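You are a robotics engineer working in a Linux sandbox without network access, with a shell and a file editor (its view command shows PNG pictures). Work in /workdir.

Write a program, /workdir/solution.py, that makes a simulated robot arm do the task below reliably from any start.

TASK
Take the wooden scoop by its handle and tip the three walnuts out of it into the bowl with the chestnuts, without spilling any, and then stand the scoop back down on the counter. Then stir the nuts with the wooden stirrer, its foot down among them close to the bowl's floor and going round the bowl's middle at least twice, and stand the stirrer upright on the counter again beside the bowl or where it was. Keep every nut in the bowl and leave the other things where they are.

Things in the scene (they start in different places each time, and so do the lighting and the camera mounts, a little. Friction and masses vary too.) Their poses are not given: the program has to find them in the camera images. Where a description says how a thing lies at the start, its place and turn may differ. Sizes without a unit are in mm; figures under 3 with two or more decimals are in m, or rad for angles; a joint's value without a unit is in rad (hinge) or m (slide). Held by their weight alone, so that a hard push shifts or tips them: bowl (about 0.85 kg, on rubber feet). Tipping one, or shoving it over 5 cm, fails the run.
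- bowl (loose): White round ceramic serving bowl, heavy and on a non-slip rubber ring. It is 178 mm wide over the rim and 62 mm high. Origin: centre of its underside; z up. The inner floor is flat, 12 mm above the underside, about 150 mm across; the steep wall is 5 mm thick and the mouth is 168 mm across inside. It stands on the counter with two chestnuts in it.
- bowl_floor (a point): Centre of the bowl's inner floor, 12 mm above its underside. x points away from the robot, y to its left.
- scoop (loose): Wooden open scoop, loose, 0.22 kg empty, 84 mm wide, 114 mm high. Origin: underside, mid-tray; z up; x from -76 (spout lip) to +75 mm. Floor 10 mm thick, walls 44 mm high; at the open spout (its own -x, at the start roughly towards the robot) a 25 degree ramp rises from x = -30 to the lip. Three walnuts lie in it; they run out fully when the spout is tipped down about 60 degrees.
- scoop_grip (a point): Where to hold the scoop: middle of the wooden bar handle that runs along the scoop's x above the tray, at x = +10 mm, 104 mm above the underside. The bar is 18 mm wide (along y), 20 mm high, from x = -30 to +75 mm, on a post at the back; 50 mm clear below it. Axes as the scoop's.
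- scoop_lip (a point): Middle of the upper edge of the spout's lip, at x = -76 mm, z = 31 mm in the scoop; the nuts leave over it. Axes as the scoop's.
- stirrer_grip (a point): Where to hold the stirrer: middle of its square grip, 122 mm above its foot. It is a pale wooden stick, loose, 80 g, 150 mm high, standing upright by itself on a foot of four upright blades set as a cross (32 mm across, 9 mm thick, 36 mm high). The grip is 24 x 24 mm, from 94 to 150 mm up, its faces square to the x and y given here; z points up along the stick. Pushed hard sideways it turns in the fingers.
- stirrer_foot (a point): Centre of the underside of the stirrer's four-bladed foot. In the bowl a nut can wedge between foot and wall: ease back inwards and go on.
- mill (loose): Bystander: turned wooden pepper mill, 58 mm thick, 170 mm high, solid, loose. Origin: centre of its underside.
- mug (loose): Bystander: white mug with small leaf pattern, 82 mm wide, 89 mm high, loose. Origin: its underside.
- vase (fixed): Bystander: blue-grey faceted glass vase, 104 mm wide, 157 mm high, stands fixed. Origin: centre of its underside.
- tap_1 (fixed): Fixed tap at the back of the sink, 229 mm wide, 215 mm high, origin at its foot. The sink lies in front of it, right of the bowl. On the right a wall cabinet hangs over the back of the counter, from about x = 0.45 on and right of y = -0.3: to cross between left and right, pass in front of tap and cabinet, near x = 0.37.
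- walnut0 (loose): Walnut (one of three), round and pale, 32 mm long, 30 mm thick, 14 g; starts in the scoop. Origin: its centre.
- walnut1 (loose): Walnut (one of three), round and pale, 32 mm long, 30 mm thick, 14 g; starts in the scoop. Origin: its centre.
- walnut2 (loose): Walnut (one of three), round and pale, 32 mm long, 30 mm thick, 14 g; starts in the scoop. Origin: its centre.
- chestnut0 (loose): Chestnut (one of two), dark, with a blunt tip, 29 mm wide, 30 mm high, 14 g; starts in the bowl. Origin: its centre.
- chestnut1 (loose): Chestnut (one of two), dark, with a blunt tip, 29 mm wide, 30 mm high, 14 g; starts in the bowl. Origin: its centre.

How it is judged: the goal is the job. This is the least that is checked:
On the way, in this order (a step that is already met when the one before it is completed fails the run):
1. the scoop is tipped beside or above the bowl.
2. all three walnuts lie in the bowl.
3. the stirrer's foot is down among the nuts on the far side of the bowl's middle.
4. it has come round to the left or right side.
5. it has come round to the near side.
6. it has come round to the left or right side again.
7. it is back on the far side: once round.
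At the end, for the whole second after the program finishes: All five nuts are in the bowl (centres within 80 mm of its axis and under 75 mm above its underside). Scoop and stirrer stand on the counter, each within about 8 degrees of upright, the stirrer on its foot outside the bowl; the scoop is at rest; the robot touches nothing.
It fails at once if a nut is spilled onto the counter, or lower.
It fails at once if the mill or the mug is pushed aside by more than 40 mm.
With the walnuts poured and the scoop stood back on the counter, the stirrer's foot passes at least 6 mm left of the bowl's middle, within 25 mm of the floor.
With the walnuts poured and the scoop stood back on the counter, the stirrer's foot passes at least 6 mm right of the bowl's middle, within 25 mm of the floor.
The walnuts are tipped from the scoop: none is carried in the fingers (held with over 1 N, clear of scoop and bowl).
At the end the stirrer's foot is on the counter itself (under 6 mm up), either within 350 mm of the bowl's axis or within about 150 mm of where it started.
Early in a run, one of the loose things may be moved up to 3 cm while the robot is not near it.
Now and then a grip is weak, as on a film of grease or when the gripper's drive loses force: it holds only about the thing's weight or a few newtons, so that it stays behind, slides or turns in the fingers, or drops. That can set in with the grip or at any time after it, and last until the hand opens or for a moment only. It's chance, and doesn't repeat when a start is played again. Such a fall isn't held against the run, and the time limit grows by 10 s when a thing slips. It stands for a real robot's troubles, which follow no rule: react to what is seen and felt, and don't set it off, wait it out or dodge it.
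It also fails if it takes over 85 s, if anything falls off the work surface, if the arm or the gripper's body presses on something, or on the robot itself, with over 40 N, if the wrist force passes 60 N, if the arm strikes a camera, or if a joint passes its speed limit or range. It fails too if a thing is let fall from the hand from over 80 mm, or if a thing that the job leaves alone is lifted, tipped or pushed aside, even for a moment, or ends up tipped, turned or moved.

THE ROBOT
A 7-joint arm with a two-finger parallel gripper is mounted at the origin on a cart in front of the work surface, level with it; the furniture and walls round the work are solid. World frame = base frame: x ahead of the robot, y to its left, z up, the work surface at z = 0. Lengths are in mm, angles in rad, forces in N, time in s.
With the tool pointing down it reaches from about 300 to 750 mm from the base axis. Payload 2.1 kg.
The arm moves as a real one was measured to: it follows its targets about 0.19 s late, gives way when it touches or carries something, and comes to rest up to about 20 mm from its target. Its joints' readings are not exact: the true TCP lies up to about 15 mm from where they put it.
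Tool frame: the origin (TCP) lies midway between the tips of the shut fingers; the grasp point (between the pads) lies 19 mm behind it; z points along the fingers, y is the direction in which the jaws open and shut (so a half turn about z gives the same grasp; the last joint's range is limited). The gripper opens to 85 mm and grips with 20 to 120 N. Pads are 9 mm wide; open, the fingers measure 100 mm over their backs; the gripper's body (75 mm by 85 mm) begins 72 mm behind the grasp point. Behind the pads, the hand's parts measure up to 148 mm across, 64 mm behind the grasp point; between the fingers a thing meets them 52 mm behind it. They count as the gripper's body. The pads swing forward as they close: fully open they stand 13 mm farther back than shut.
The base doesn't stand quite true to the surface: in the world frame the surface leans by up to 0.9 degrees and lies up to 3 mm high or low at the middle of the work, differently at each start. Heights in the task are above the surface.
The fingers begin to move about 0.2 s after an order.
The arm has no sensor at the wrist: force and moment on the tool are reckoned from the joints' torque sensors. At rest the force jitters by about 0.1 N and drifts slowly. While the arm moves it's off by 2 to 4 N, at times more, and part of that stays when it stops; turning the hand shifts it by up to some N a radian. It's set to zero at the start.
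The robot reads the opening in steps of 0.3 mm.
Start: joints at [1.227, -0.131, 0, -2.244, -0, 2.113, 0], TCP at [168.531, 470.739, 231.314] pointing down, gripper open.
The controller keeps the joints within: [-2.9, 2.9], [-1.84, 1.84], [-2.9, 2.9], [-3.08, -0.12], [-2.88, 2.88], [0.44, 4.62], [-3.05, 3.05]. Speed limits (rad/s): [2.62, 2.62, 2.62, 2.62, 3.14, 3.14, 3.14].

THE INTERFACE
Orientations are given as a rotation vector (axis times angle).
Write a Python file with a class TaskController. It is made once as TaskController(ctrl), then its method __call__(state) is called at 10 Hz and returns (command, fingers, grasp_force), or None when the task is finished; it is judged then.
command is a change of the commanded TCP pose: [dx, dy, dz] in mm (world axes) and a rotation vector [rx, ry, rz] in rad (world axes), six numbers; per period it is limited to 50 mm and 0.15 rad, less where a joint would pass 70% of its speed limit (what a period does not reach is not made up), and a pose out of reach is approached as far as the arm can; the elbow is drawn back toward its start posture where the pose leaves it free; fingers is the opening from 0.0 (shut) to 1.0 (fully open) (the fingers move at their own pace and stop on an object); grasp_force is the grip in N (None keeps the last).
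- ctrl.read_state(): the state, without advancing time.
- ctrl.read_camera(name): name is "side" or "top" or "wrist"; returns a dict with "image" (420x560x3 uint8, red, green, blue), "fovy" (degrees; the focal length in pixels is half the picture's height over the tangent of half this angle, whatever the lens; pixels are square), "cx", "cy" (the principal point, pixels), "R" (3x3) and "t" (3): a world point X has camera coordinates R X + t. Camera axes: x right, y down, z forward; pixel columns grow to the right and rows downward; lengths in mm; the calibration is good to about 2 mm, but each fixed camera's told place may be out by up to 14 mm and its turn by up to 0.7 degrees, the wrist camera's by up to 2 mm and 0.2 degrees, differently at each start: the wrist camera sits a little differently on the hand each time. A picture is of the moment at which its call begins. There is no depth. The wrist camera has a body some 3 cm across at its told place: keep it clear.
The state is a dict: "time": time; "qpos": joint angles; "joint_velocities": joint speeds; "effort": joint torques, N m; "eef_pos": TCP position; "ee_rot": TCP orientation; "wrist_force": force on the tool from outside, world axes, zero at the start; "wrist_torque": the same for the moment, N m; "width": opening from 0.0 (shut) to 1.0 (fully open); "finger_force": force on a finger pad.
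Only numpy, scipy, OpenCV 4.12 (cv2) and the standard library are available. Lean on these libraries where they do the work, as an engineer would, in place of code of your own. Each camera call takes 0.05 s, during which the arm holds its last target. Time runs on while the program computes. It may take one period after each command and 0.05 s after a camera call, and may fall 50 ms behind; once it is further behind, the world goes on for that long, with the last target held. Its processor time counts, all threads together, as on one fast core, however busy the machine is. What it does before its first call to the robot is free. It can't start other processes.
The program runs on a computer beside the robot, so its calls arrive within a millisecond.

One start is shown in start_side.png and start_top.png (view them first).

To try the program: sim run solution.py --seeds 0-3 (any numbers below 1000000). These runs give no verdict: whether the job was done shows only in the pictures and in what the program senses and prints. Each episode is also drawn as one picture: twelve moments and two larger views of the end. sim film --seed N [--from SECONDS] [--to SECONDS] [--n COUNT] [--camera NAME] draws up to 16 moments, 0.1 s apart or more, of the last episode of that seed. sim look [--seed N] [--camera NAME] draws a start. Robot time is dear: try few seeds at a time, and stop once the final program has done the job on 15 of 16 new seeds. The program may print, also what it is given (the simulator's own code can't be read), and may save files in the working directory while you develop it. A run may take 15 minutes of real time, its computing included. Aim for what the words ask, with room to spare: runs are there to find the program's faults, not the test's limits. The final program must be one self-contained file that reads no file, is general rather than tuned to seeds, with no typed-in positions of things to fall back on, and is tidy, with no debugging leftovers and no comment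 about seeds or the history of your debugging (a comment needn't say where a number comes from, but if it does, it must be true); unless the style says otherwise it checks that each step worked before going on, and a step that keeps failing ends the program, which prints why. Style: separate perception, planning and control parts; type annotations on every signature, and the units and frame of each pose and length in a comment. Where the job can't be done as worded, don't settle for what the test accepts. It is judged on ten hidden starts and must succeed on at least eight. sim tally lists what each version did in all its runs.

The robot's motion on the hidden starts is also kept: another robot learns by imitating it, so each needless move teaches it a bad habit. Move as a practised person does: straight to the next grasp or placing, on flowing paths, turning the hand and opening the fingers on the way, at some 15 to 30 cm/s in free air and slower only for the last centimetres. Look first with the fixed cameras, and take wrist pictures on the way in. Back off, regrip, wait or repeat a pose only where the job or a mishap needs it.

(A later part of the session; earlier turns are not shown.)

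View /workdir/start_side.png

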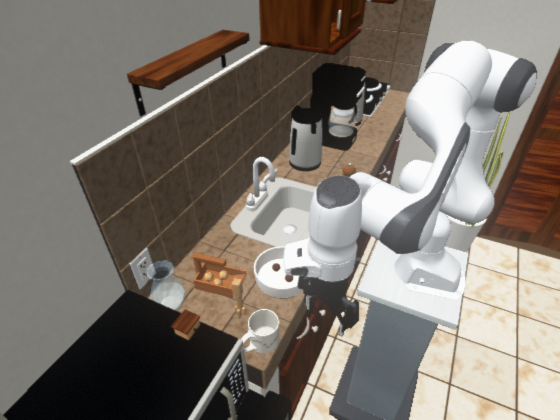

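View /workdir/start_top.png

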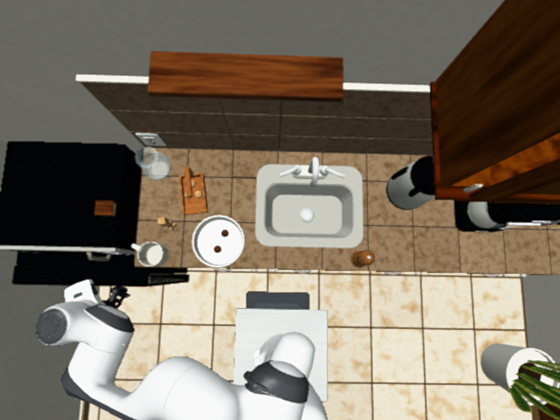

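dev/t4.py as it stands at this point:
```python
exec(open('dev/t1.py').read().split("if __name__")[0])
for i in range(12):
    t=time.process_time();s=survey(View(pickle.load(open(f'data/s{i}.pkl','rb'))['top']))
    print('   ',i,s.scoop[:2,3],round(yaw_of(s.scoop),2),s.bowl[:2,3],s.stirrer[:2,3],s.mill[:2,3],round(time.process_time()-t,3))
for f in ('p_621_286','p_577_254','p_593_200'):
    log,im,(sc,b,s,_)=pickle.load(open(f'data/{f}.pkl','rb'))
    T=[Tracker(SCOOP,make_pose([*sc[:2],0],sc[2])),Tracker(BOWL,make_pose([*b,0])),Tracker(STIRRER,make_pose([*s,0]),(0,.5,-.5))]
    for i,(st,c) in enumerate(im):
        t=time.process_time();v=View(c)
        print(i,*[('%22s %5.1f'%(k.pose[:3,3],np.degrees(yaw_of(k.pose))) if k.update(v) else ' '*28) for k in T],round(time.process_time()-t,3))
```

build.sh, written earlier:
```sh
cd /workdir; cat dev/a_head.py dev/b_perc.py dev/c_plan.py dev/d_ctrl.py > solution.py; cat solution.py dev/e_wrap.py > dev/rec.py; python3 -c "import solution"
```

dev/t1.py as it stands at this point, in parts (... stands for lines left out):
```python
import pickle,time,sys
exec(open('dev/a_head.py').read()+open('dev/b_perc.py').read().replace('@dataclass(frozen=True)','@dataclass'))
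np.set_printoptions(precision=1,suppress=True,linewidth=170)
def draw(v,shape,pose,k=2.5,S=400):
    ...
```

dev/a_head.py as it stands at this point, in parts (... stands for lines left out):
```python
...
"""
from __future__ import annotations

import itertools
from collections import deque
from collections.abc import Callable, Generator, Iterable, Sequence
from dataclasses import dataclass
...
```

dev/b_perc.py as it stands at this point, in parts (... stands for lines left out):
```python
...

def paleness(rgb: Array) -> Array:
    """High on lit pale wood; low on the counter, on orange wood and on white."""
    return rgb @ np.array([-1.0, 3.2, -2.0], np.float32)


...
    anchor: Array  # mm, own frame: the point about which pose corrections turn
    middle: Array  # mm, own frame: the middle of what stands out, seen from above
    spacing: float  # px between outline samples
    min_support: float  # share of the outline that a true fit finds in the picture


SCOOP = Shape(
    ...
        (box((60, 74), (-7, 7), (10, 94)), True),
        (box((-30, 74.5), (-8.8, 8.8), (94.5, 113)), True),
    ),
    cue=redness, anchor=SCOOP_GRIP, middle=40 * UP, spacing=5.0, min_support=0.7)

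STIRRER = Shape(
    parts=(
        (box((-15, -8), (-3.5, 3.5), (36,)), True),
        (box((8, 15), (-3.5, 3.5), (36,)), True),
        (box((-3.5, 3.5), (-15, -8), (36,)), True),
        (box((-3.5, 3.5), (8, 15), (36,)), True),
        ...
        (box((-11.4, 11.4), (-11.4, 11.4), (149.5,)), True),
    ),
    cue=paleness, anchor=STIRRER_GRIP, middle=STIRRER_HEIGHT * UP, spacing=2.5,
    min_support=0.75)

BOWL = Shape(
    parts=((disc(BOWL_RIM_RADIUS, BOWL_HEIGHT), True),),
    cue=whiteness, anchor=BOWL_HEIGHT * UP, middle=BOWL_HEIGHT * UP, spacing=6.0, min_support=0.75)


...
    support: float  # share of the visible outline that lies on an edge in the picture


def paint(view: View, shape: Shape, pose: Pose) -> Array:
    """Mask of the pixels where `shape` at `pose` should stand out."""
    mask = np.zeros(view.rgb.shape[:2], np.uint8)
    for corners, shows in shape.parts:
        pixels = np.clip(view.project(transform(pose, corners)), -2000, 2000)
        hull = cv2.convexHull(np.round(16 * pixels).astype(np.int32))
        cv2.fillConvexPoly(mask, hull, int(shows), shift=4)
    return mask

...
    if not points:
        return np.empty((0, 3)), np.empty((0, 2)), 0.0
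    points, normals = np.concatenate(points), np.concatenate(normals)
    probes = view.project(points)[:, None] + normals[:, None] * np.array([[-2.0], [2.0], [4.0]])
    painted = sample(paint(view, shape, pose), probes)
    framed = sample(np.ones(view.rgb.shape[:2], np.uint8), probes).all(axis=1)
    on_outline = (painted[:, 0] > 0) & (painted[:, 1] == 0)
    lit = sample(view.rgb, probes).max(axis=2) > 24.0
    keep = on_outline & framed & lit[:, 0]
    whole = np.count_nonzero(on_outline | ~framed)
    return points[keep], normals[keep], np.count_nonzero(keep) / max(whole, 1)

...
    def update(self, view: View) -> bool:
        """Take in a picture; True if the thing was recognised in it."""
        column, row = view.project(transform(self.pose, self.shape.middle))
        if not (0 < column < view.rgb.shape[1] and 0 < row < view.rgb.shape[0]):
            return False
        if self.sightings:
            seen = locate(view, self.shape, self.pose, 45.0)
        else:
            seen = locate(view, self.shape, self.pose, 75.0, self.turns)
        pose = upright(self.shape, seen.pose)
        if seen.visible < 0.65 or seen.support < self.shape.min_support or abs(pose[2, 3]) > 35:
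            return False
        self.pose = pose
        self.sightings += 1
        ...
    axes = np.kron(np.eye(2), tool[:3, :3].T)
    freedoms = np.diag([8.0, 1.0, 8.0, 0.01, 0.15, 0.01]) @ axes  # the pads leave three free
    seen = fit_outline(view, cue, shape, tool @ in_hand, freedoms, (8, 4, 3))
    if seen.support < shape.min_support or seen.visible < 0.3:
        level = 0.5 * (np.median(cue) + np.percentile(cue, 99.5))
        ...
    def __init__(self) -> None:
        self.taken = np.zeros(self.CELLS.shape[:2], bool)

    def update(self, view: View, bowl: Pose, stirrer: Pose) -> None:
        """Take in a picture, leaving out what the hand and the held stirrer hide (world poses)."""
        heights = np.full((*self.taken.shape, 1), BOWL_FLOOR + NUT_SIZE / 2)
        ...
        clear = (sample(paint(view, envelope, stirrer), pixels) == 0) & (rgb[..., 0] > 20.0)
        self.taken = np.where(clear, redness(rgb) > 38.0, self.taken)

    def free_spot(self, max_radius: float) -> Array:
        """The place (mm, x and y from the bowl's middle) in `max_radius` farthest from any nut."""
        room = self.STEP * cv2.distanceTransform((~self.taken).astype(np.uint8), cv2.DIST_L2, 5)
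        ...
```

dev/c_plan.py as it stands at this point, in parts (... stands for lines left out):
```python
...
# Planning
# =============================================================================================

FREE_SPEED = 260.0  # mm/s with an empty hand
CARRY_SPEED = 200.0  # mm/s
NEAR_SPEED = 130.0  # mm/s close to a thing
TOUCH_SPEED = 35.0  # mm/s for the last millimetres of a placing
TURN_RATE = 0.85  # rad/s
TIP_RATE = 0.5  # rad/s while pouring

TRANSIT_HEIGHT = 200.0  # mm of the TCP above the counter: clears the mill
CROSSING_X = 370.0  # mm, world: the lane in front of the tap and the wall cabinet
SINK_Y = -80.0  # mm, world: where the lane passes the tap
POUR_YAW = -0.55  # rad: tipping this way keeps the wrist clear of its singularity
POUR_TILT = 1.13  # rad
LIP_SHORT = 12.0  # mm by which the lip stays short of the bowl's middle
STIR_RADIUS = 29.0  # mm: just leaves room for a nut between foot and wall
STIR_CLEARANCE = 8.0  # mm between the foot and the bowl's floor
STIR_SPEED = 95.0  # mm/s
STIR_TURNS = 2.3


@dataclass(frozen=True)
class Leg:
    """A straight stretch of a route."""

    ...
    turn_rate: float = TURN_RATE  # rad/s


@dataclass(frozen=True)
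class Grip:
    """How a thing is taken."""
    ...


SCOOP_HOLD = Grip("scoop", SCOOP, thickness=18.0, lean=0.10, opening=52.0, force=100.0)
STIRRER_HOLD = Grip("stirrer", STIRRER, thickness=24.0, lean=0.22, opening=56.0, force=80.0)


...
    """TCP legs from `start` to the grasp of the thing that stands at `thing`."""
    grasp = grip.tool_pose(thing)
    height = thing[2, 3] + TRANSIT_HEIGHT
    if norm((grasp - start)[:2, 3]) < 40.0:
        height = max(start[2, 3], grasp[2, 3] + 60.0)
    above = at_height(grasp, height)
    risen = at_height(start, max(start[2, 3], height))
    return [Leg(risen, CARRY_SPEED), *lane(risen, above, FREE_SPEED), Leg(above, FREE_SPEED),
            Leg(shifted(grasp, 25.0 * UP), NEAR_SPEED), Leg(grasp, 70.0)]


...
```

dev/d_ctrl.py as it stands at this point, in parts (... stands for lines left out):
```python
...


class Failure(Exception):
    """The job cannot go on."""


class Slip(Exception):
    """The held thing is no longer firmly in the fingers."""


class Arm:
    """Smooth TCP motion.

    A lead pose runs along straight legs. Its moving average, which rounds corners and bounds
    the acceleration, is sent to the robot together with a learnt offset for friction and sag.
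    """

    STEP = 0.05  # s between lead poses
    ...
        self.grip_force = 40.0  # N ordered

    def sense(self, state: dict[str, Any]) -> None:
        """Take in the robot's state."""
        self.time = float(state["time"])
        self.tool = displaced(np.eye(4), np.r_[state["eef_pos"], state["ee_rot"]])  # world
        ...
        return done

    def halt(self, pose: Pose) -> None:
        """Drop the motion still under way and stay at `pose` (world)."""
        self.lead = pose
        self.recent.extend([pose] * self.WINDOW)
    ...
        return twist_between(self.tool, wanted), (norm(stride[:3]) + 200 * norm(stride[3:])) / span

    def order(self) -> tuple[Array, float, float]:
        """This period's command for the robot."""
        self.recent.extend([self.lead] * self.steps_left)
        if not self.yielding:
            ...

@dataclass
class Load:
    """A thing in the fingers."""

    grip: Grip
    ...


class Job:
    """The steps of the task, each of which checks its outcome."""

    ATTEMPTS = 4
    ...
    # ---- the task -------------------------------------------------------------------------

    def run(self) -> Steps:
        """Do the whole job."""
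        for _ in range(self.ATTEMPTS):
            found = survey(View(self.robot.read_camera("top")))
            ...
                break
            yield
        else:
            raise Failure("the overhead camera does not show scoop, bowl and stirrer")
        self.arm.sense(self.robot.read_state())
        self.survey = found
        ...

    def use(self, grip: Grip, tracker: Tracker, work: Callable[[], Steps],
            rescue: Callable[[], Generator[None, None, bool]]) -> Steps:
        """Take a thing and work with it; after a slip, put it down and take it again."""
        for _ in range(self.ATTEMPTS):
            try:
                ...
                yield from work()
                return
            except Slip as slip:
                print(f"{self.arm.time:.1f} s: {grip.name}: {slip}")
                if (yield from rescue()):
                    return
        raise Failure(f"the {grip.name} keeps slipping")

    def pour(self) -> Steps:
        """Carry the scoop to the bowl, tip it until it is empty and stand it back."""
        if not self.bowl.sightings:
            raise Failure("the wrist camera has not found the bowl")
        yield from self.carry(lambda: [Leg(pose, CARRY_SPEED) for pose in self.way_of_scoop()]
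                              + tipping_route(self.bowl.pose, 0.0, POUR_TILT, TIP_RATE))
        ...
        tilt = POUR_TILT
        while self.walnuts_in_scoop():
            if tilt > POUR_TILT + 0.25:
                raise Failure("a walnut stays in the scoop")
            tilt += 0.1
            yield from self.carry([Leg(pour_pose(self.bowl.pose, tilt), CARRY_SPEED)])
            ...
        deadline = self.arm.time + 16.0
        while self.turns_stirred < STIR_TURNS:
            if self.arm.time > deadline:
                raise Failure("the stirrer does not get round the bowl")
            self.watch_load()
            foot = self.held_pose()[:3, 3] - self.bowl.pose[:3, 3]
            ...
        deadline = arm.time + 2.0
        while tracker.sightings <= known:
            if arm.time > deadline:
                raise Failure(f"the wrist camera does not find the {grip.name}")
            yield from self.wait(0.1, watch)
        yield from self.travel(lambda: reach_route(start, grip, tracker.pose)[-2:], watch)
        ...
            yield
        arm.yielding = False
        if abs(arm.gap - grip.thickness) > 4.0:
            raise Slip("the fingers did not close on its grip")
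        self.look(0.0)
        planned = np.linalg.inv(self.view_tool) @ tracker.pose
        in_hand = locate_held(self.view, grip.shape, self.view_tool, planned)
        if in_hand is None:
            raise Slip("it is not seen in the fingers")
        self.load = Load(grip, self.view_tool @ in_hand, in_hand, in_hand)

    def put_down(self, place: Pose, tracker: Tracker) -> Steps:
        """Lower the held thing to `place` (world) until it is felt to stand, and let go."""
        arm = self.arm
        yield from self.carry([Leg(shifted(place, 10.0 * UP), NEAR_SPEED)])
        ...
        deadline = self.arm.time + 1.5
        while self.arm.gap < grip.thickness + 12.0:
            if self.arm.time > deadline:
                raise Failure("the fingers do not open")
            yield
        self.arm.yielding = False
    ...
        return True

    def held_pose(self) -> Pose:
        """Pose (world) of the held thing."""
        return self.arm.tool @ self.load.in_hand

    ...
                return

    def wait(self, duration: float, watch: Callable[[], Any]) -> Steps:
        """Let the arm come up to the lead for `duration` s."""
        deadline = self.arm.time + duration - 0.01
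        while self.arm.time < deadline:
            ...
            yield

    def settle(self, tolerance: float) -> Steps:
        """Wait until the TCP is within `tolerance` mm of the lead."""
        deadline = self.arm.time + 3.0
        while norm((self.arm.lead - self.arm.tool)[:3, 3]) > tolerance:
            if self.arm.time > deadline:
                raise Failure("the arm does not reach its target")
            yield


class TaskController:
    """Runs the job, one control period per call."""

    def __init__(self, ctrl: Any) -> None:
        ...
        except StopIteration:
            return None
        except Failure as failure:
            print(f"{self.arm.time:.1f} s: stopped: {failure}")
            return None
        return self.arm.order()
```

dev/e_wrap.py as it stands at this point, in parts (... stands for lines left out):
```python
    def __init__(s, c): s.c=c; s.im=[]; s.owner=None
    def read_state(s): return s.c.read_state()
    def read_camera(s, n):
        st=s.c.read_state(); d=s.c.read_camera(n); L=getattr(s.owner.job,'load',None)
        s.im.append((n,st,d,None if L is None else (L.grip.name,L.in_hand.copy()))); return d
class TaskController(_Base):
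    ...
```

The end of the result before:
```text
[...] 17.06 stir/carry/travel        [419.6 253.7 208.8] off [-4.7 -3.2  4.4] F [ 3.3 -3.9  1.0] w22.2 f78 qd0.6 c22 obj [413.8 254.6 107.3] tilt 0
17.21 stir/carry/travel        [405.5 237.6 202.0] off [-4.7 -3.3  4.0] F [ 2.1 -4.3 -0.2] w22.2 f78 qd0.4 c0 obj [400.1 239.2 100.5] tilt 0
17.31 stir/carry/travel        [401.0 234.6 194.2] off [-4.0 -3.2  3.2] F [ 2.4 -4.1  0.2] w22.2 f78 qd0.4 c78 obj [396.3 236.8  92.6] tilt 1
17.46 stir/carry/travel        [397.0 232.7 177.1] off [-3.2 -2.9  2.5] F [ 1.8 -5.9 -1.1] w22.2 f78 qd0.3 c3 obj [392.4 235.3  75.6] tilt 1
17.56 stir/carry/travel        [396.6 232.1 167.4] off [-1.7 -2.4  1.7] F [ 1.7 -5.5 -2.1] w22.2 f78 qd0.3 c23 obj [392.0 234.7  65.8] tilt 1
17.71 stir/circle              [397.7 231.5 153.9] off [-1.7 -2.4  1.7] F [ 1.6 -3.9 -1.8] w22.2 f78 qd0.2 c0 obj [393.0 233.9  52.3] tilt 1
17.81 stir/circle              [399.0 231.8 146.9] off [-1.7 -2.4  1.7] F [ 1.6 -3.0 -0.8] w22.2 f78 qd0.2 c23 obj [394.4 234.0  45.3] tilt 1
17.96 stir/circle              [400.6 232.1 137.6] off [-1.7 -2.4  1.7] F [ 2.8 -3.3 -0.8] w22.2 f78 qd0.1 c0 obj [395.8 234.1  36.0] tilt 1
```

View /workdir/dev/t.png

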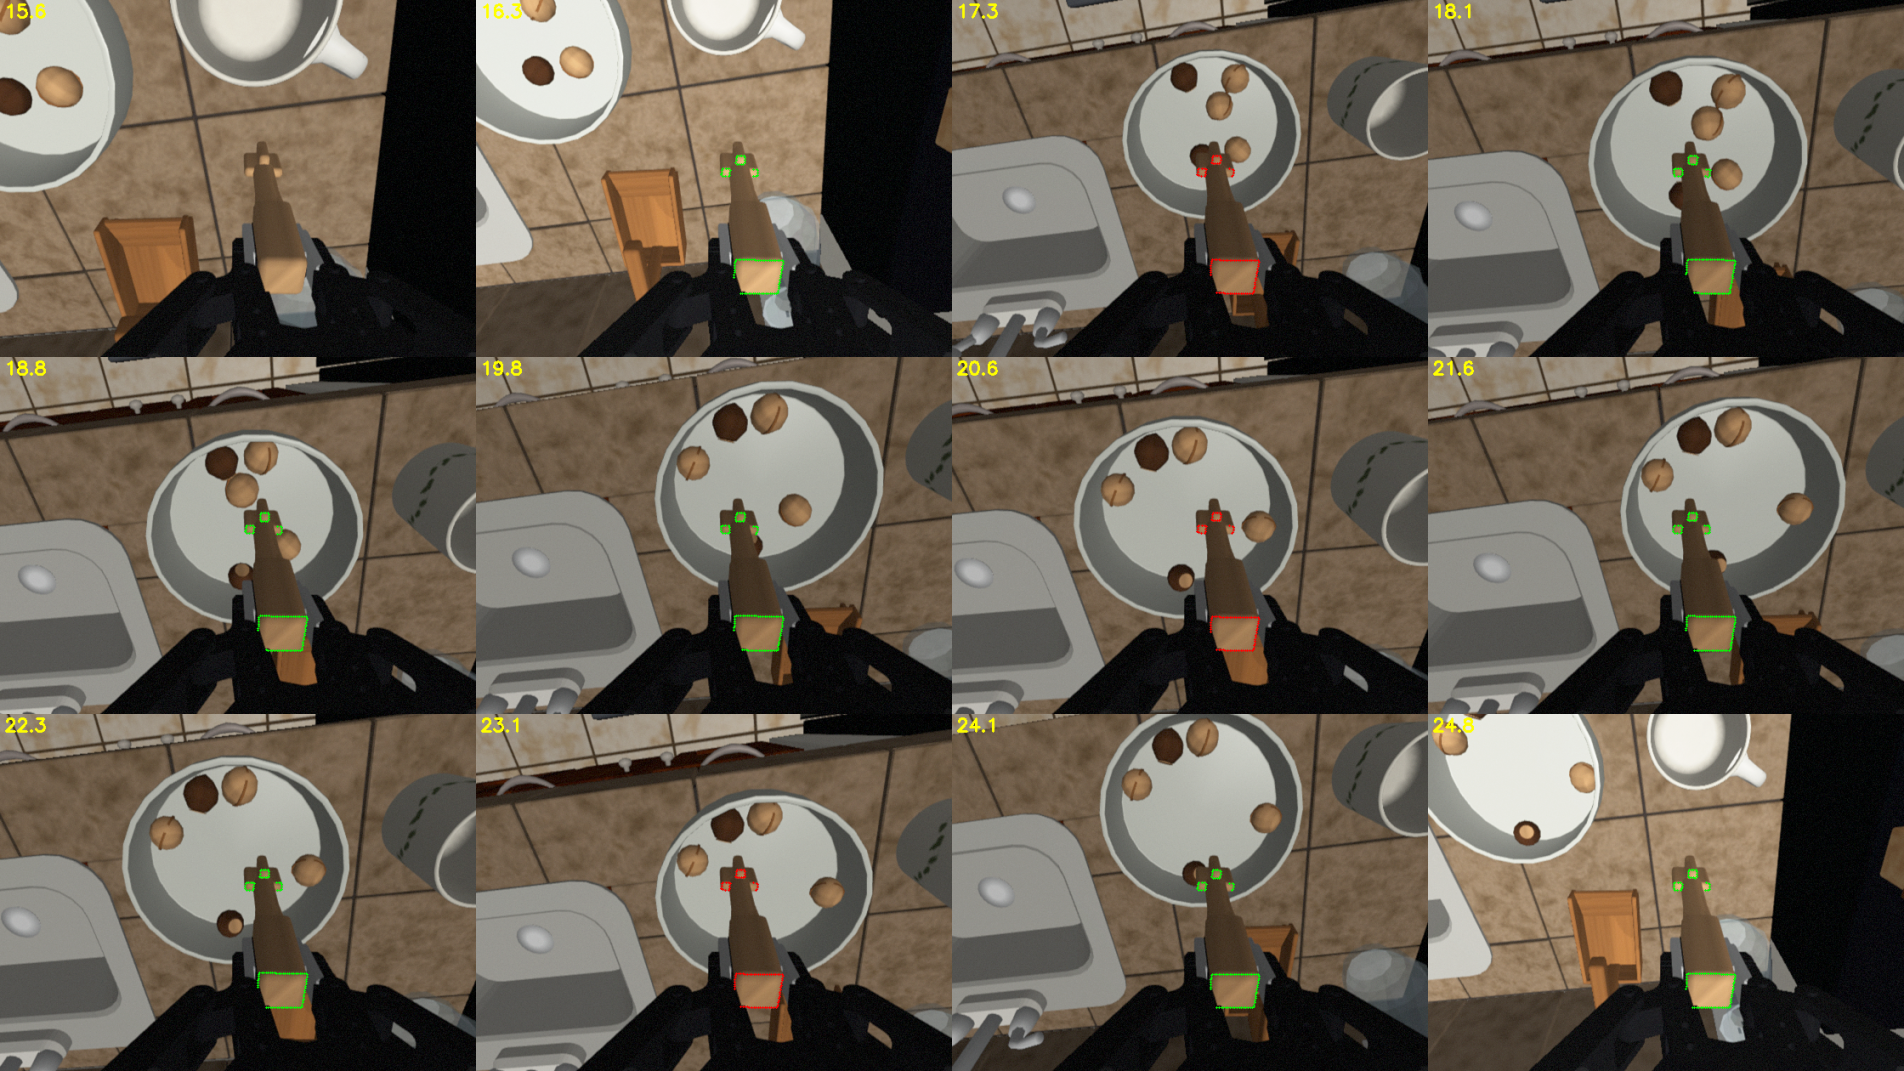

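```bash
cd /workdir; python3 - <<'E'
def rep(s,a,b):
    assert a in s,a
    return s.replace(a,b)
s=open('dev/a_head.py').read()
s=rep(s,"import itertools\n","import copy\nimport itertools\n")
open('dev/a_head.py','w').write(s)
s=open('dev/b_perc.py').read()
s=rep(s,"    return rgb @ np.array([-1.0, 3.2, -2.0], np.float32)","    red, green, blue = cv2.split(rgb)\n    return np.minimum(3.2 * green - red - 2.0 * blue, red - blue)")
s=rep(s,"# mm, world\n\n    def project","""# mm, world
        self.clear = (self.rgb[..., 0] > 24.0).astype(np.uint8)  # not the black hand

    def without(self, mask: Array) -> View:
        \"\"\"This view with the pixels of `mask`, and a margin round them, marked as hidden.\"\"\"
        view = copy.copy(self)
        view.clear = self.clear & (cv2.dilate(mask, np.ones((11, 11))) == 0)
        return view

    def project""")
s=rep(s,"""    lit = sample(view.rgb, probes).max(axis=2) > 24.0
    keep = on_outline & framed & lit[:, 0]
""","""    keep = on_outline & framed & (sample(view.clear, probes)[:, 0] > 0)
""")
s=rep(s,"np.array([[-2.0], [2.0], [4.0]])","np.array([[-2.0], [2.0]])")
s=rep(s,"    min_support: float  # share of the outline that a true fit finds in the picture\n","    min_visible: float  # share of the outline that must be in view to fix the pose\n")
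s=rep(s,"spacing=5.0, min_support=0.7","spacing=5.0, min_visible=0.65")
s=rep(s,"    min_support=0.75)","    min_visible=0.65)")
s=rep(s,"spacing=6.0, min_support=0.75","spacing=6.0, min_visible=0.35")
s=rep(s,"""        if not (0 < column < view.rgb.shape[1] and 0 < row < view.rgb.shape[0]):
""","""        if not (-30 < column < view.rgb.shape[1] + 30 and -30 < row < view.rgb.shape[0]):
""")
s=rep(s,"""        if seen.visible < 0.65 or seen.support < self.shape.min_support or abs(pose[2, 3]) > 35:
""","""        if (seen.visible < self.shape.min_visible or seen.support < MIN_SUPPORT
                or abs(pose[2, 3] - self.pose[2, 3]) > 30.0):
""")
s=rep(s,"@dataclass(frozen=True)\nclass Sighting","MIN_SUPPORT = 0.72  # share of the visible outline that a true fit finds in the picture\n\n\n@dataclass(frozen=True)\nclass Sighting")
s=s.replace("shape.min_support","MIN_SUPPORT")
a=s.index("    def update(self, view: View, bowl: Pose, stirrer: Pose)");b=s.index("    def free_spot")
s=s[:a]+'''    def update(self, view: View, bowl: Pose) -> None:
        """Take in what a picture shows of the inside of the bowl (world pose)."""
        heights = np.full((*self.taken.shape, 1), BOWL_FLOOR + NUT_SIZE / 2)
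        pixels = view.project(bowl[:3, 3] + np.concatenate([self.CELLS, heights], axis=-1))
        coloured = redness(sample(view.rgb, pixels)) > 38.0
        self.taken = np.where(sample(view.clear, pixels) > 0, coloured, self.taken)

'''+s[b:]
s=rep(s,'''def paint(view: View, shape: Shape, pose: Pose) -> Array:
    """Mask of the pixels where `shape` at `pose` should stand out."""''','''def paint(view: View, shape: Shape, pose: Pose, whole: bool = False) -> Array:
    """Mask of the pixels where `shape` at `pose` should stand out, or of the `whole` of it."""''')
s=rep(s,"int(shows), shift=4","int(shows or whole), shift=4")
s=rep(s,"    parts=(\n        (box((-15, -8)","    parts=(\n        (box((-16, 16), (-4.5, 4.5), (0, 35)), False),\n        (box((-4.5, 4.5), (-16, 16), (0, 35)), False),\n        (box((-15, -8)")
open('dev/b_perc.py','w').write(s)

s=open('dev/c_plan.py').read()
s=rep(s,"FREE_SPEED = 260.0","FREE_SPEED = 310.0")
s=rep(s,"CARRY_SPEED = 200.0","CARRY_SPEED = 240.0")
s=rep(s,"NEAR_SPEED = 130.0","NEAR_SPEED = 160.0")
s=rep(s,"TOUCH_SPEED = 35.0","TOUCH_SPEED = 40.0")
s=rep(s,"TURN_RATE = 0.85","TURN_RATE = 0.9")
s=rep(s,"TIP_RATE = 0.5 ","TIP_RATE = 0.6 ")
s=rep(s,"POUR_TILT = 1.13","POUR_TILT = 1.1")
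s=rep(s,"STIR_RADIUS = 29.0  # mm: just leaves room for a nut between foot and wall","STIR_RADIUS = 33.0  # mm: the blades just brush a nut that lies against the wall")
s=rep(s,"STIR_CLEARANCE = 8.0","STIR_CLEARANCE = 10.0")
s=rep(s,"STIR_SPEED = 95.0  # mm/s","STIR_RATE = 3.2  # rad/s")
s=rep(s,"opening=56.0, force=80.0","opening=56.0, force=100.0")
s=rep(s,"""    if norm((grasp - start)[:2, 3]) < 40.0:
        height = max(start[2, 3], grasp[2, 3] + 60.0)
    above = at_height(grasp, height)
    risen = at_height(start, max(start[2, 3], height))
""","""    if norm(transform(start, -PAD_SETBACK * UP)[:2] - thing[:2, 3]) < 22.0:
        height = grasp[2, 3] + 25.0  # the open fingers already straddle it
    above = at_height(grasp, height)
    risen = at_height(start, max(start[2, 3], height))
""")
s=rep(s,"transform(start, -PAD_SETBACK * UP)[:2] - thing[:2, 3]) < 22.0","(grasp - start)[:2, 3]) < 20.0")
s=rep(s,"Leg(grasp, 70.0)","Leg(grasp, 80.0)")
open('dev/c_plan.py','w').write(s)
E
cat > dev/d_ctrl.py <<'E'
# =============================================================================================
# Control
# =============================================================================================

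Steps = Generator[None, None, None]  # a behaviour that yields once per control period
Route = Callable[[], Sequence[Leg]] | Sequence[Leg]  # a callable is asked afresh each period
Watch = Callable[[], Any]  # called once per period during a move

PERIOD = 0.1  # s


class Failure(Exception):
    """The job cannot go on."""


class Slip(Exception):
    """The held thing is no longer firmly in the fingers."""


class Arm:
    """Smooth TCP motion.

    A lead pose runs along straight legs. Its moving average, which rounds corners and bounds
    the acceleration, is sent to the robot together with a learnt offset for friction and sag.
    """

    WINDOW = 3  # periods averaged
    LAG = 0.19  # s by which the arm follows
    MAX_OFFSET = np.repeat([25.0, 0.06], 3)  # mm, rad

    def __init__(self, state: dict[str, Any]) -> None:
        self.sense(state)
        self.lead = self.tool  # world
        self.sent = self.tool  # world: the robot's commanded pose
        self.offset = np.zeros(6)  # twist, mm and rad
        self.recent = deque([self.lead] * self.WINDOW, self.WINDOW)
        self.history = deque([(self.time, self.lead)] * 6, 6)  # (time due, smoothed world pose)
        self.yielding = False  # True while contact must not be fought
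        self.opening = FULL_OPENING  # mm ordered
        self.grip_force = 40.0  # N ordered

    def sense(self, state: dict[str, Any]) -> None:
        """Take in the robot's state."""
        self.time = float(state["time"])
        self.tool = displaced(np.eye(4), np.r_[state["eef_pos"], state["ee_rot"]])  # world
        self.force = np.array(state["wrist_force"], float)  # N, world axes
        self.gap = FULL_OPENING * float(state["width"])  # mm
        self.pad_force = float(state["finger_force"])  # N

    def advance(self, legs: Sequence[Leg]) -> int:
        """Run the lead along TCP `legs` for one period; returns how many it has completed."""
        time_left = PERIOD
        for done, leg in enumerate(legs):
            twist = twist_between(self.lead, leg.goal)
            needed = max(norm(twist[:3]) / leg.speed, norm(twist[3:]) / leg.turn_rate)
            if needed > time_left:
                self.lead = displaced(self.lead, twist * time_left / needed)
                return done
            self.lead = leg.goal
            time_left -= needed
        return len(legs)

    def halt(self, pose: Pose) -> None:
        """Drop the motion still under way and stay at `pose` (world)."""
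        self.lead = pose
        self.recent.extend([pose] * self.WINDOW)

    def learn_offset(self) -> None:
        """Integrate the difference between the TCP and where it is due, less so at speed."""
        due = self.time - self.LAG
        pairs = list(itertools.pairwise(self.history))
        (t0, p0), (t1, p1) = next((pair for pair in pairs if pair[1][0] >= due), pairs[-1])
        stride, span = twist_between(p0, p1), max(t1 - t0, 1e-3)
        wanted = displaced(p0, stride * np.clip((due - t0) / span, 0.0, 1.0))
        speed = (norm(stride[:3]) + 200.0 * norm(stride[3:])) / span
        change = 0.2 * twist_between(self.tool, wanted) / (1.0 + (speed / 120.0) ** 2)
        self.offset = np.clip(self.offset + change, -self.MAX_OFFSET, self.MAX_OFFSET)

    def order(self) -> tuple[Array, float, float]:
        """This period's command for the robot."""
        if not self.yielding:
            self.learn_offset()
        self.recent.append(self.lead)
        wanted = displaced(self.lead, np.mean([twist_between(self.lead, pose)
                                               for pose in self.recent], axis=0))
        self.history.append((self.time + PERIOD, wanted))
        command = twist_between(self.sent, displaced(wanted, self.offset))
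        command /= max(1.0, norm(command[:3]) / 45.0, norm(command[3:]) / 0.14)
        self.sent = displaced(self.sent, command)
        return command, self.opening / FULL_OPENING, self.grip_force


@dataclass
class Load:
    """A thing in the fingers."""

    grip: Grip
    origin: Pose  # world: where it was taken from
    taken: Pose  # tool frame: how it lay in the fingers then
    in_hand: Pose  # tool frame: how it lies now
    slipped: bool = False
    weak_periods: int = 0  # in a row, with little force on the pads
    misses: int = 0  # pictures in a row in which it was not recognised

    def moved(self, before: Pose, after: Pose, slide: float, turn: float) -> bool:
        """Whether two tool-frame poses differ by over `slide` mm at the grip or `turn` rad."""
        anchor = make_pose(self.grip.shape.anchor)
        twist = twist_between(before @ anchor, after @ anchor)
        return norm(twist[:3]) > slide or norm(twist[3:]) > turn


class Hand:
    """Skills of the hand: moving, looking, taking, carrying and putting down."""

    LOOK_INTERVAL = 0.2  # s

    def __init__(self, robot: Any, arm: Arm) -> None:
        self.robot = robot
        self.arm = arm
        self.load: Load | None = None
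        self.view: View | None = None  # the latest wrist picture
        self.view_tool = arm.tool  # world: the TCP when it was taken
        self.view_time = -np.inf  # s

    def look(self, now: bool = False) -> bool:
        """Take a wrist picture if one is due, or wanted `now`; True if one was taken."""
        if not now and self.arm.time - self.view_time < self.LOOK_INTERVAL:
            return False
        self.arm.sense(self.robot.read_state())
        self.view_tool, self.view_time = self.arm.tool, self.arm.time
        self.view = View(self.robot.read_camera("wrist"))
        self.arm.sense(self.robot.read_state())
        return True

    def view_past_load(self) -> View:
        """The latest picture with the held thing marked as hiding what lies behind it."""
        pose = self.view_tool @ self.load.in_hand
        return self.view.without(paint(self.view, self.load.grip.shape, pose, whole=True))

    def held_pose(self) -> Pose:
        """Pose (world) of the held thing."""
        return self.arm.tool @ self.load.in_hand

    def has_lost_load(self) -> bool:
        """Whether the fingers have shut on nothing."""
        return self.arm.gap < 0.4 * self.load.grip.thickness

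    def watch_load(self) -> bool:
        """Check the grip by feel and, when a picture is due, by sight; True if one was taken."""
        load = self.load
        if self.has_lost_load():
            raise Slip("it has left the fingers")
        weak = self.arm.pad_force < 0.3 * load.grip.force
        load.weak_periods = load.weak_periods + 1 if weak else 0
        looked = self.look()
        if looked:
            seen = locate_held(self.view, load.grip.shape, self.view_tool, load.in_hand)
            load.misses = load.misses + 1 if seen is None else 0
            if seen is not None and (load.slipped or load.moved(load.in_hand, seen, 5.0, 0.06)):
                load.in_hand = seen
        if not load.slipped:
            if load.weak_periods > 1:
                raise Slip("the grip has lost its force")
            if load.misses > 2 or load.moved(load.taken, load.in_hand, 7.0, 0.1):
                raise Slip("it has moved in the fingers")
        return looked

    def travel(self, route: Route, watch: Watch | None = None) -> Steps:
        """Run the lead to the end of a TCP route; the arm flows on into whatever comes next."""
        done = 0
        while True:
            if watch:
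                watch()
            legs = route() if callable(route) else route
            done += self.arm.advance(legs[done:])
            yield
            if done >= len(legs):
                return

    def tool_legs(self, legs: Sequence[Leg]) -> list[Leg]:
        """The TCP's legs that take the held thing along `legs`."""
        to_tool = np.linalg.inv(self.load.in_hand)
        return [Leg(leg.goal @ to_tool, leg.speed, leg.turn_rate) for leg in legs]

    def carry(self, route: Route, watch: Watch | None = None) -> Steps:
        """Move the held thing along a route given as poses of the thing, watching the grip."""
        yield from self.travel(lambda: self.tool_legs(route() if callable(route) else route),
                               watch or self.watch_load)

    def wait(self, duration: float, watch: Watch) -> Steps:
        """Let the arm come up to the lead for `duration` s."""
        deadline = self.arm.time + duration - 0.01
        while self.arm.time < deadline:
            watch()
            yield

    def wait_until(self, done: Callable[[], bool], timeout: float, complaint: str,
                   watch: Watch | None = None) -> Steps:
        """Wait until `done`; fail with `complaint` after `timeout` s."""
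        deadline = self.arm.time + timeout
        while not done():
            if self.arm.time > deadline:
                raise Failure(complaint)
            if watch:
                watch()
            yield

    def settle(self, tolerance: float) -> Steps:
        """Wait until the TCP is within `tolerance` mm of the lead."""
        yield from self.wait_until(lambda: norm((self.arm.lead - self.arm.tool)[:3, 3]) < tolerance,
                                   3.0, "the arm does not reach its target")

    def take(self, grip: Grip, tracker: Tracker, others: Callable[[View], Any]) -> Steps:
        """Reach for a thing, finding it on the way in, and close the fingers on it.

        The pictures taken on the way are also handed to `others`.
        """
        arm = self.arm
        start, known = arm.lead, tracker.sightings
        arm.opening, arm.grip_force = grip.opening, grip.force

        def watch() -> None:
            if self.look():
                tracker.update(self.view)
                others(self.view)

        yield from self.travel(lambda: reach_route(start, grip, tracker.pose)[:-2], watch)
        yield from self.wait_until(lambda: tracker.sightings > known, 2.0,
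                                   f"the wrist camera does not find the {grip.name}", watch)
        yield from self.travel(lambda: reach_route(start, grip, tracker.pose)[-3:], watch)
        yield from self.settle(7.0)
        arm.opening, arm.yielding = 0.0, True
        deadline = arm.time + 1.0
        while arm.time < deadline and arm.pad_force < 0.5 * grip.force:
            yield
        arm.yielding = False
        if abs(arm.gap - grip.thickness) > 7.0:
            raise Slip("the fingers did not close on its grip")
        if arm.pad_force < 0.5 * grip.force:
            raise Slip("the grip has no force")
        self.look(now=True)
        planned = np.linalg.inv(self.view_tool) @ tracker.pose
        in_hand = locate_held(self.view, grip.shape, self.view_tool, planned)
        if in_hand is None:
            raise Slip("it is not seen in the fingers")
        self.load = Load(grip, self.view_tool @ in_hand, in_hand, in_hand)

    def put_down(self, place: Pose, tracker: Tracker) -> Steps:
        """Lower the held thing to `place` (world) until it is felt to stand, and let go."""
        arm = self.arm
        if (arm.lead @ self.load.in_hand)[2, 3] > place[2, 3] + 10.0:
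            yield from self.carry([Leg(shifted(place, 10.0 * UP), NEAR_SPEED)])
        carrying = arm.force[2]  # N
        deadline = arm.time + 1.5
        while arm.time < deadline:
            height = self.held_pose()[2, 3] - place[2, 3]
            arm.yielding = height < 6.0
            if height > 12.0:
                self.watch_load()
                carrying += 0.5 * (arm.force[2] - carrying)
            elif height < 6.0 and arm.force[2] - carrying > 3.0:
                break
            arm.advance(self.tool_legs([Leg(shifted(place, -8.0 * UP), TOUCH_SPEED)]))
            yield
        arm.halt(at_height(arm.lead, arm.tool[2, 3] - 1.0))
        tracker.pose = at_height(upright(tracker.shape, self.held_pose()), place[2, 3])
        yield from self.let_go(self.load.grip)

    def let_go(self, grip: Grip) -> Steps:
        """Open the fingers and wait until they are off the thing."""
        self.load, self.arm.opening = None, grip.opening
        yield from self.wait_until(lambda: self.arm.gap > grip.thickness + 4.0, 1.5,
                                   "the fingers do not open")
        self.arm.yielding = False


class Job:
    """The steps of the task, each of which checks its outcome."""

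    ATTEMPTS = 4

    def __init__(self, robot: Any, arm: Arm, found: Survey) -> None:
        self.arm = arm
        self.hand = Hand(robot, arm)
        self.survey = found
        self.scoop = Tracker(SCOOP, found.scoop)
        self.bowl = Tracker(BOWL, found.bowl)
        self.stirrer = Tracker(STIRRER, found.stirrer, turns=(0.0, -0.5, 0.5))
        self.nuts = NutMap()
        self.homes: dict[str, Pose] = {}  # world: where each thing stood when first taken
        self.poured = False
        self.turns_stirred = 0.0

    def run(self) -> Steps:
        """Do the whole job."""
        yield from self.use(SCOOP_HOLD, self.scoop, self.pour, self.rescue_scoop)
        yield from self.use(STIRRER_HOLD, self.stirrer, self.stir, self.rescue_stirrer)
        yield from self.hand.travel([Leg(shifted(self.arm.lead, 75.0 * UP), CARRY_SPEED)])
        yield from self.hand.settle(10.0)

    def use(self, grip: Grip, tracker: Tracker, work: Callable[[Pose], Steps],
            rescue: Callable[[Pose], Generator[None, None, bool]]) -> Steps:
        """Take a thing and work with it; after a slip, put it down and take it again."""
        hand = self.hand
        for _ in range(self.ATTEMPTS):
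            try:
                yield from hand.take(grip, tracker, self.note_others)
                yield from work(self.homes.setdefault(grip.name, hand.load.origin))
                return
            except Slip as slip:
                print(f"{self.arm.time:.1f} s: {grip.name}: {slip}")
            self.arm.yielding = False
            self.arm.halt(self.arm.history[-2][1])
            if hand.load and not hand.has_lost_load():
                hand.load.slipped = True
                try:
                    if (yield from rescue(self.homes[grip.name])):
                        return
                except Slip as slip:
                    print(f"{self.arm.time:.1f} s: {grip.name}: {slip}")
            if hand.load:
                tracker.pose = at_height(upright(grip.shape, hand.held_pose()),
                                         self.homes[grip.name][2, 3])
            yield from hand.let_go(grip)
        raise Failure(f"the {grip.name} keeps slipping")

    def note_others(self, view: View) -> None:
        """Use a picture taken on the way to the scoop to find bowl and stirrer as well."""
        if not self.poured:
            self.bowl.update(view)
            if not self.stirrer.sightings:
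                self.stirrer.update(view)

    # ---- pouring ----

    def pour(self, home: Pose) -> Steps:
        """Carry the scoop to the bowl, tip it until it is empty and stand it back at `home`."""
        hand = self.hand
        if not self.poured:
            origin = hand.load.origin
            yield from hand.carry(lambda: self.scoop_legs(origin), self.watch_pour)
            if not self.bowl.sightings:
                raise Failure("the wrist camera has not found the bowl")
            yield from hand.carry(tipping_route(self.bowl.pose, 0.0, POUR_TILT, TIP_RATE),
                                  self.watch_pour)
            yield from hand.wait(0.3, self.watch_pour)
            if not self.poured:
                yield from hand.carry(
                    tipping_route(self.bowl.pose, POUR_TILT, POUR_TILT + 0.25, TIP_RATE),
                    self.watch_pour)
                yield from hand.wait_until(lambda: self.poured, 3.0,
                                           "a walnut stays in the scoop", self.watch_pour)
        yield from self.return_scoop(home)

    def watch_pour(self) -> None:
        """Watch the grip, the bowl while the scoop is level, and the tray once it is tipped."""
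        hand = self.hand
        if hand.watch_load():
            scoop = hand.view_tool @ hand.load.in_hand
            if tilt_of(scoop) < 0.2:
                self.bowl.update(hand.view_past_load())
            elif tilt_of(scoop) > 0.8 and not hand.load.misses:
                self.poured = walnut_share(hand.view, scoop) < 0.008

    def scoop_legs(self, place: Pose) -> list[Leg]:
        """Scoop legs from its `place` (world) to above the bowl."""
        mill = shifted(self.survey.mill, self.bowl.pose[:3, 3] - self.survey.bowl[:3, 3])
        way = scoop_way(place, self.bowl.pose, [mill, self.stirrer.pose])
        return [Leg(pose, CARRY_SPEED) for pose in way]

    def return_scoop(self, home: Pose) -> Steps:
        """Bring the scoop level and stand it at `home` (world), from wherever it is held."""
        scoop = self.arm.lead @ self.hand.load.in_hand
        lifted, via, _ = self.scoop_legs(home)
        legs = []
        if tilt_of(scoop) > 0.2:
            legs += tipping_route(self.bowl.pose, tilt_of(scoop), 0.15, TURN_RATE)
        distance = norm((scoop - home)[:2, 3])
        if distance > norm((via.goal - home)[:2, 3]):
            legs.append(via)
        if distance > 15.0:
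            yield from self.hand.carry(legs + [lifted])
        yield from self.hand.put_down(home, self.scoop)

    def rescue_scoop(self, home: Pose) -> Generator[None, None, bool]:
        """Stand a slipping scoop back at `home` (world); True if its work is done."""
        yield from self.return_scoop(home)
        return self.poured

    # ---- stirring ----

    def stir(self, home: Pose) -> Steps:
        """Carry the stirrer into the bowl, circle among the nuts and stand it back at `home`."""
        hand = self.hand
        origin = hand.load.origin
        if self.turns_stirred < STIR_TURNS:
            if not self.is_over_bowl(origin):
                yield from self.enter_bowl(origin)
            yield from self.circle(origin)
        leaving = self.arm.lead @ hand.load.in_hand
        legs = self.stirrer_legs(home, (leaving - self.bowl.pose)[:2, 3])[::-1]
        if not self.is_over_bowl(leaving):
            legs = [Leg(at_height(leaving, legs[0].goal[2, 3]), CARRY_SPEED), legs[-1]]
        yield from hand.carry(legs)
        yield from hand.put_down(home, self.stirrer)

    def is_over_bowl(self, stirrer: Pose) -> bool:
        """Whether the foot of the stirrer (world pose) is within the bowl's mouth."""
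        return norm((stirrer - self.bowl.pose)[:2, 3]) < BOWL_MOUTH_RADIUS

    def stirrer_legs(self, place: Pose, spot: Array) -> list[Leg]:
        """Stirrer legs from its `place` (world) to above `spot` (mm from the bowl's middle)."""
        way = stirrer_way(place, self.bowl.pose, spot, self.scoop.pose)
        return [Leg(pose, FREE_SPEED) for pose in way]

    def enter_bowl(self, origin: Pose) -> Steps:
        """Carry the stirrer from `origin` (world) into the bowl, where no nut lies."""
        hand = self.hand
        spot = np.zeros(2)  # mm from the bowl's middle

        def watch() -> None:
            if hand.watch_load() and hand.held_pose()[2, 3] > self.bowl.pose[2, 3] + BOWL_HEIGHT:
                view = hand.view_past_load()
                if self.bowl.update(view):
                    self.nuts.update(view, self.bowl.pose)
                    spot[:] = self.nuts.free_spot(STIR_RADIUS, spot)

        def route() -> list[Leg]:
            low = stir_pose(origin, self.bowl.pose, spot)
            return self.stirrer_legs(origin, spot) + [
                Leg(shifted(low, 30.0 * UP), NEAR_SPEED), Leg(low, 90.0)]

        yield from hand.carry(route, watch)

    def circle(self, attitude: Pose) -> Steps:
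        """Lead the foot round the bowl's middle, easing inwards when a nut wedges.

        The stirrer is kept turned as in `attitude` (world pose).
        """
        arm, hand, bowl = self.arm, self.hand, self.bowl.pose
        start = complex(*(arm.lead @ hand.load.in_hand - bowl)[:2, 3])
        radius, angle = abs(start), float(np.angle(start))
        free_force = arm.force[:2].copy()  # N
        previous = 0j
        deadline = arm.time + 16.0
        while self.turns_stirred < STIR_TURNS:
            if arm.time > deadline:
                raise Failure("the stirrer does not get round the bowl")
            hand.watch_load()
            x, y, z = (hand.held_pose() - bowl)[:3, 3]
            foot = complex(x, y)
            low = z < BOWL_FLOOR + STIR_CLEARANCE + 9.0
            if low and min(abs(foot), abs(previous)) > 12.0:
                self.turns_stirred += float(np.angle(foot / previous)) / (2 * np.pi)
            previous = foot
            push = arm.force[:2] - free_force
            if norm(push) > 5.0:
                radius = max(radius - 4.0, 16.0)
            else:
                free_force += 0.05 * push
                growth = 5.0 if radius < STIR_RADIUS else 0.08 * (STIR_RADIUS - abs(foot))
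                radius = min(radius + growth, STIR_RADIUS + 8.0)
            angle += STIR_RATE * PERIOD
            spot = radius * np.array([np.cos(angle), np.sin(angle)])
            arm.advance(hand.tool_legs([Leg(stir_pose(attitude, bowl, spot), CARRY_SPEED)]))
            arm.yielding = True
            yield
        arm.yielding = False

    def rescue_stirrer(self, home: Pose) -> Generator[None, None, bool]:
        """Stand a slipping stirrer at `home` (world) or in the bowl, whichever is nearer.

        Returns True if its work is done.
        """
        hand, bowl = self.hand, self.bowl.pose
        stirrer = hand.held_pose()
        spot = (stirrer - bowl)[:2, 3]
        from_home = norm((stirrer - home)[:2, 3])
        if from_home < norm(spot):
            if from_home > 20.0:
                yield from hand.carry(self.stirrer_legs(home, spot)[:1])
            yield from hand.put_down(home, self.stirrer)
            return self.turns_stirred >= STIR_TURNS
        if stirrer[2, 3] > bowl[2, 3] + BOWL_FLOOR + NUT_SIZE:
            spot = self.nuts.free_spot(STIR_RADIUS, spot)
        if not self.is_over_bowl(stirrer):
            yield from hand.carry(self.stirrer_legs(home, spot)[-1:])
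        spot *= min(1.0, 26.0 / max(norm(spot), 1.0))
        place = shifted(stir_pose(home, bowl, spot), -STIR_CLEARANCE * UP)
        yield from hand.put_down(place, self.stirrer)
        return False


class TaskController:
    """Runs the job, one control period per call."""

    def __init__(self, ctrl: Any) -> None:
        cv2.setNumThreads(1)
        self.robot = ctrl
        self.arm = Arm(ctrl.read_state())
        self.steps = self.run()

    def run(self) -> Steps:
        """Look with the overhead camera, then do the job."""
        for _ in range(Job.ATTEMPTS):
            found = survey(View(self.robot.read_camera("top")))
            self.arm.sense(self.robot.read_state())
            if found:
                self.job = Job(self.robot, self.arm, found)
                yield from self.job.run()
                return
            yield
        raise Failure("the overhead camera does not show scoop, bowl and stirrer")

    def __call__(self, state: dict[str, Any]) -> tuple[Array, float, float] | None:
        self.arm.sense(state)
        try:
            next(self.steps)
        except StopIteration:
            return None
        except Failure as failure:
            print(f"{self.arm.time:.1f} s: stopped: {failure}")
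            return None
        return self.arm.order()
E
python3 - <<'E'
s=open('/workdir/dev/b_perc.py').read()
a=s.index("    def free_spot")
s=s[:a]+'''    def free_spot(self, max_radius: float, near: Array) -> Array:
        """A place within `max_radius` with room for the stirrer's foot, if possible `near`.

        Places are in mm, x and y from the bowl's middle.
        """
        room = self.STEP * cv2.distanceTransform((~self.taken).astype(np.uint8), cv2.DIST_L2, 5)
        merit = np.minimum(room, 22.0) - 0.05 * np.linalg.norm(self.CELLS - near, axis=-1)
        merit[np.linalg.norm(self.CELLS, axis=-1) > max_radius] = -np.inf
        return self.CELLS[np.unravel_index(merit.argmax(), merit.shape)].copy()


'''
open('/workdir/dev/b_perc.py','w').write(s)
s=open('/workdir/dev/e_wrap.py').read()
s=s.replace("L=getattr(s.owner.job,'load',None)","L=s.owner.job.hand.load if hasattr(s.owner,'job') else None").replace("L=j.load","L=j.hand.load").replace("names[2:]","names[3:]")
open('/workdir/dev/e_wrap.py','w').write(s)
E
sh dev/build.sh; python3 dev/show.py "held(0,15,26)" | awk '{print $NF}' | tr '\n' ' '; python3 dev/t4.py | awk 'NR<=12 || /^(2|4|1[7-9]|2.) /'
```

```text
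0.87 0.83 0.85 0.87 0.75 0.80 0.85 0.81 0.78 0.81 0.83 0.83 0.81 0.82 0.82 0.73 0.81 0.82 0.79 0.79 0.80 0.80 0.76 0.83 0.86 0.83 0.81 0.85 0.77 0.79 0.80 0.81 0.83 0.76 0.81 0.85 0.86 0.83     0 [615.  287.5] -0.1 [397.5 240. ] [507.5 432.5] [ 337.5 -250. ] 0.219
    1 [572.5 255. ] -0.1 [375. 325.] [ 405. -355.] [445. 430.] 0.221
    2 [625. 275.] -0.1 [397.5 215. ] [537.5 462.5] [ 335. -260.] 0.228
    3 [525. 320.] -0.4 [382.5 200. ] [442.5 437.5] [ 352.5 -340. ] 0.207
    4 [590.  257.5] -0.1 [390. 270.] [ 347.5 -352.5] [505.  402.5] 0.225
    5 [575. 230.] -0.5 [380. 285.] [567.5 375. ] [ 320. -245.] 0.195
    6 [602.5 265. ] -0.3 [380. 255.] [522.5 472.5] [ 340. -320.] 0.205
    7 [607.5 197.5] 0.1 [397.5 257.5] [ 420. -340.] [472.5 400. ] 0.212
    8 [600. 235.] -0.2 [387.5 307.5] [530. 385.] [ 322.5 -280. ] 0.219
    9 [595.  332.5] 0.1 [400.  237.5] [490. 465.] [ 335. -270.] 0.205
    10 [590. 200.] 0.3 [420.  302.5] [ 372.5 -340. ] [540. 440.] 0.221
    11 [560.  312.5] -0.4 [380. 215.] [ 320. -360.] [500.  412.5] 0.22
2                                 [401.3 244.   13.9]  -2.1    [503.1 438.9  15. ]  -7.2 0.091
4    [632.5 289.7  12.4]  -3.9    [401.1 237.9  10.8]  -2.2    [504.3 435.6   8.7]  -6.0 0.112
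17    [623.6 285.2  13.5]  -4.1    [402.6 232.6  10.1]   0.2    [509.5 411.9   1.4]  -6.2 0.088
18    [624.3 284.3  12.8]  -4.4    [402.9 232.6  11.6]  -0.2    [510.6 411.   -1.6]  -5.9 0.085
19    [622.9 285.1  12.3]  -4.0    [402.1 233.3  12.1]   2.0    [508.8 411.7   3. ]  -7.2 0.095
2                                 [398.2 315.2   8. ]  -5.3                              0.032
4    [613.8 240.7   4.8]  -4.1    [396.2 309.1   6.9]  -5.3                              0.083
17    [597.6 238.6  -1.7]  -4.6    [387.6 302.7   4.3]  -2.5                              0.058
18                                                                                        0.037
19                                                           [ 446.2 -398.6    1.6]  24.1 0.052
20                                                           [ 442.4 -397.1   -0.3]  24.5 0.035
21                                                           [ 441.6 -396.7   -0.6]  24.1 0.032
22                                                                                        0.033
2                                 [435.3 302.5  11. ]  -1.7                              0.044
4    [613.8 198.1   5.1]  20.4    [433.  296.2   9.4]  -0.4                              0.089
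17                                 [425.2 289.    6. ]  -0.3                              0.071
18                                                                                        0.075
19                                                           [ 389.6 -379.5   -1.8] -12.2 0.05
20                                                           [ 387.8 -378.3   -8.4] -12.3 0.031
21                                                           [ 386.4 -377.4   -6.6] -12.9 0.033
22                                                           [ 385.4 -375.9   -0.7] -13.4 0.034
```

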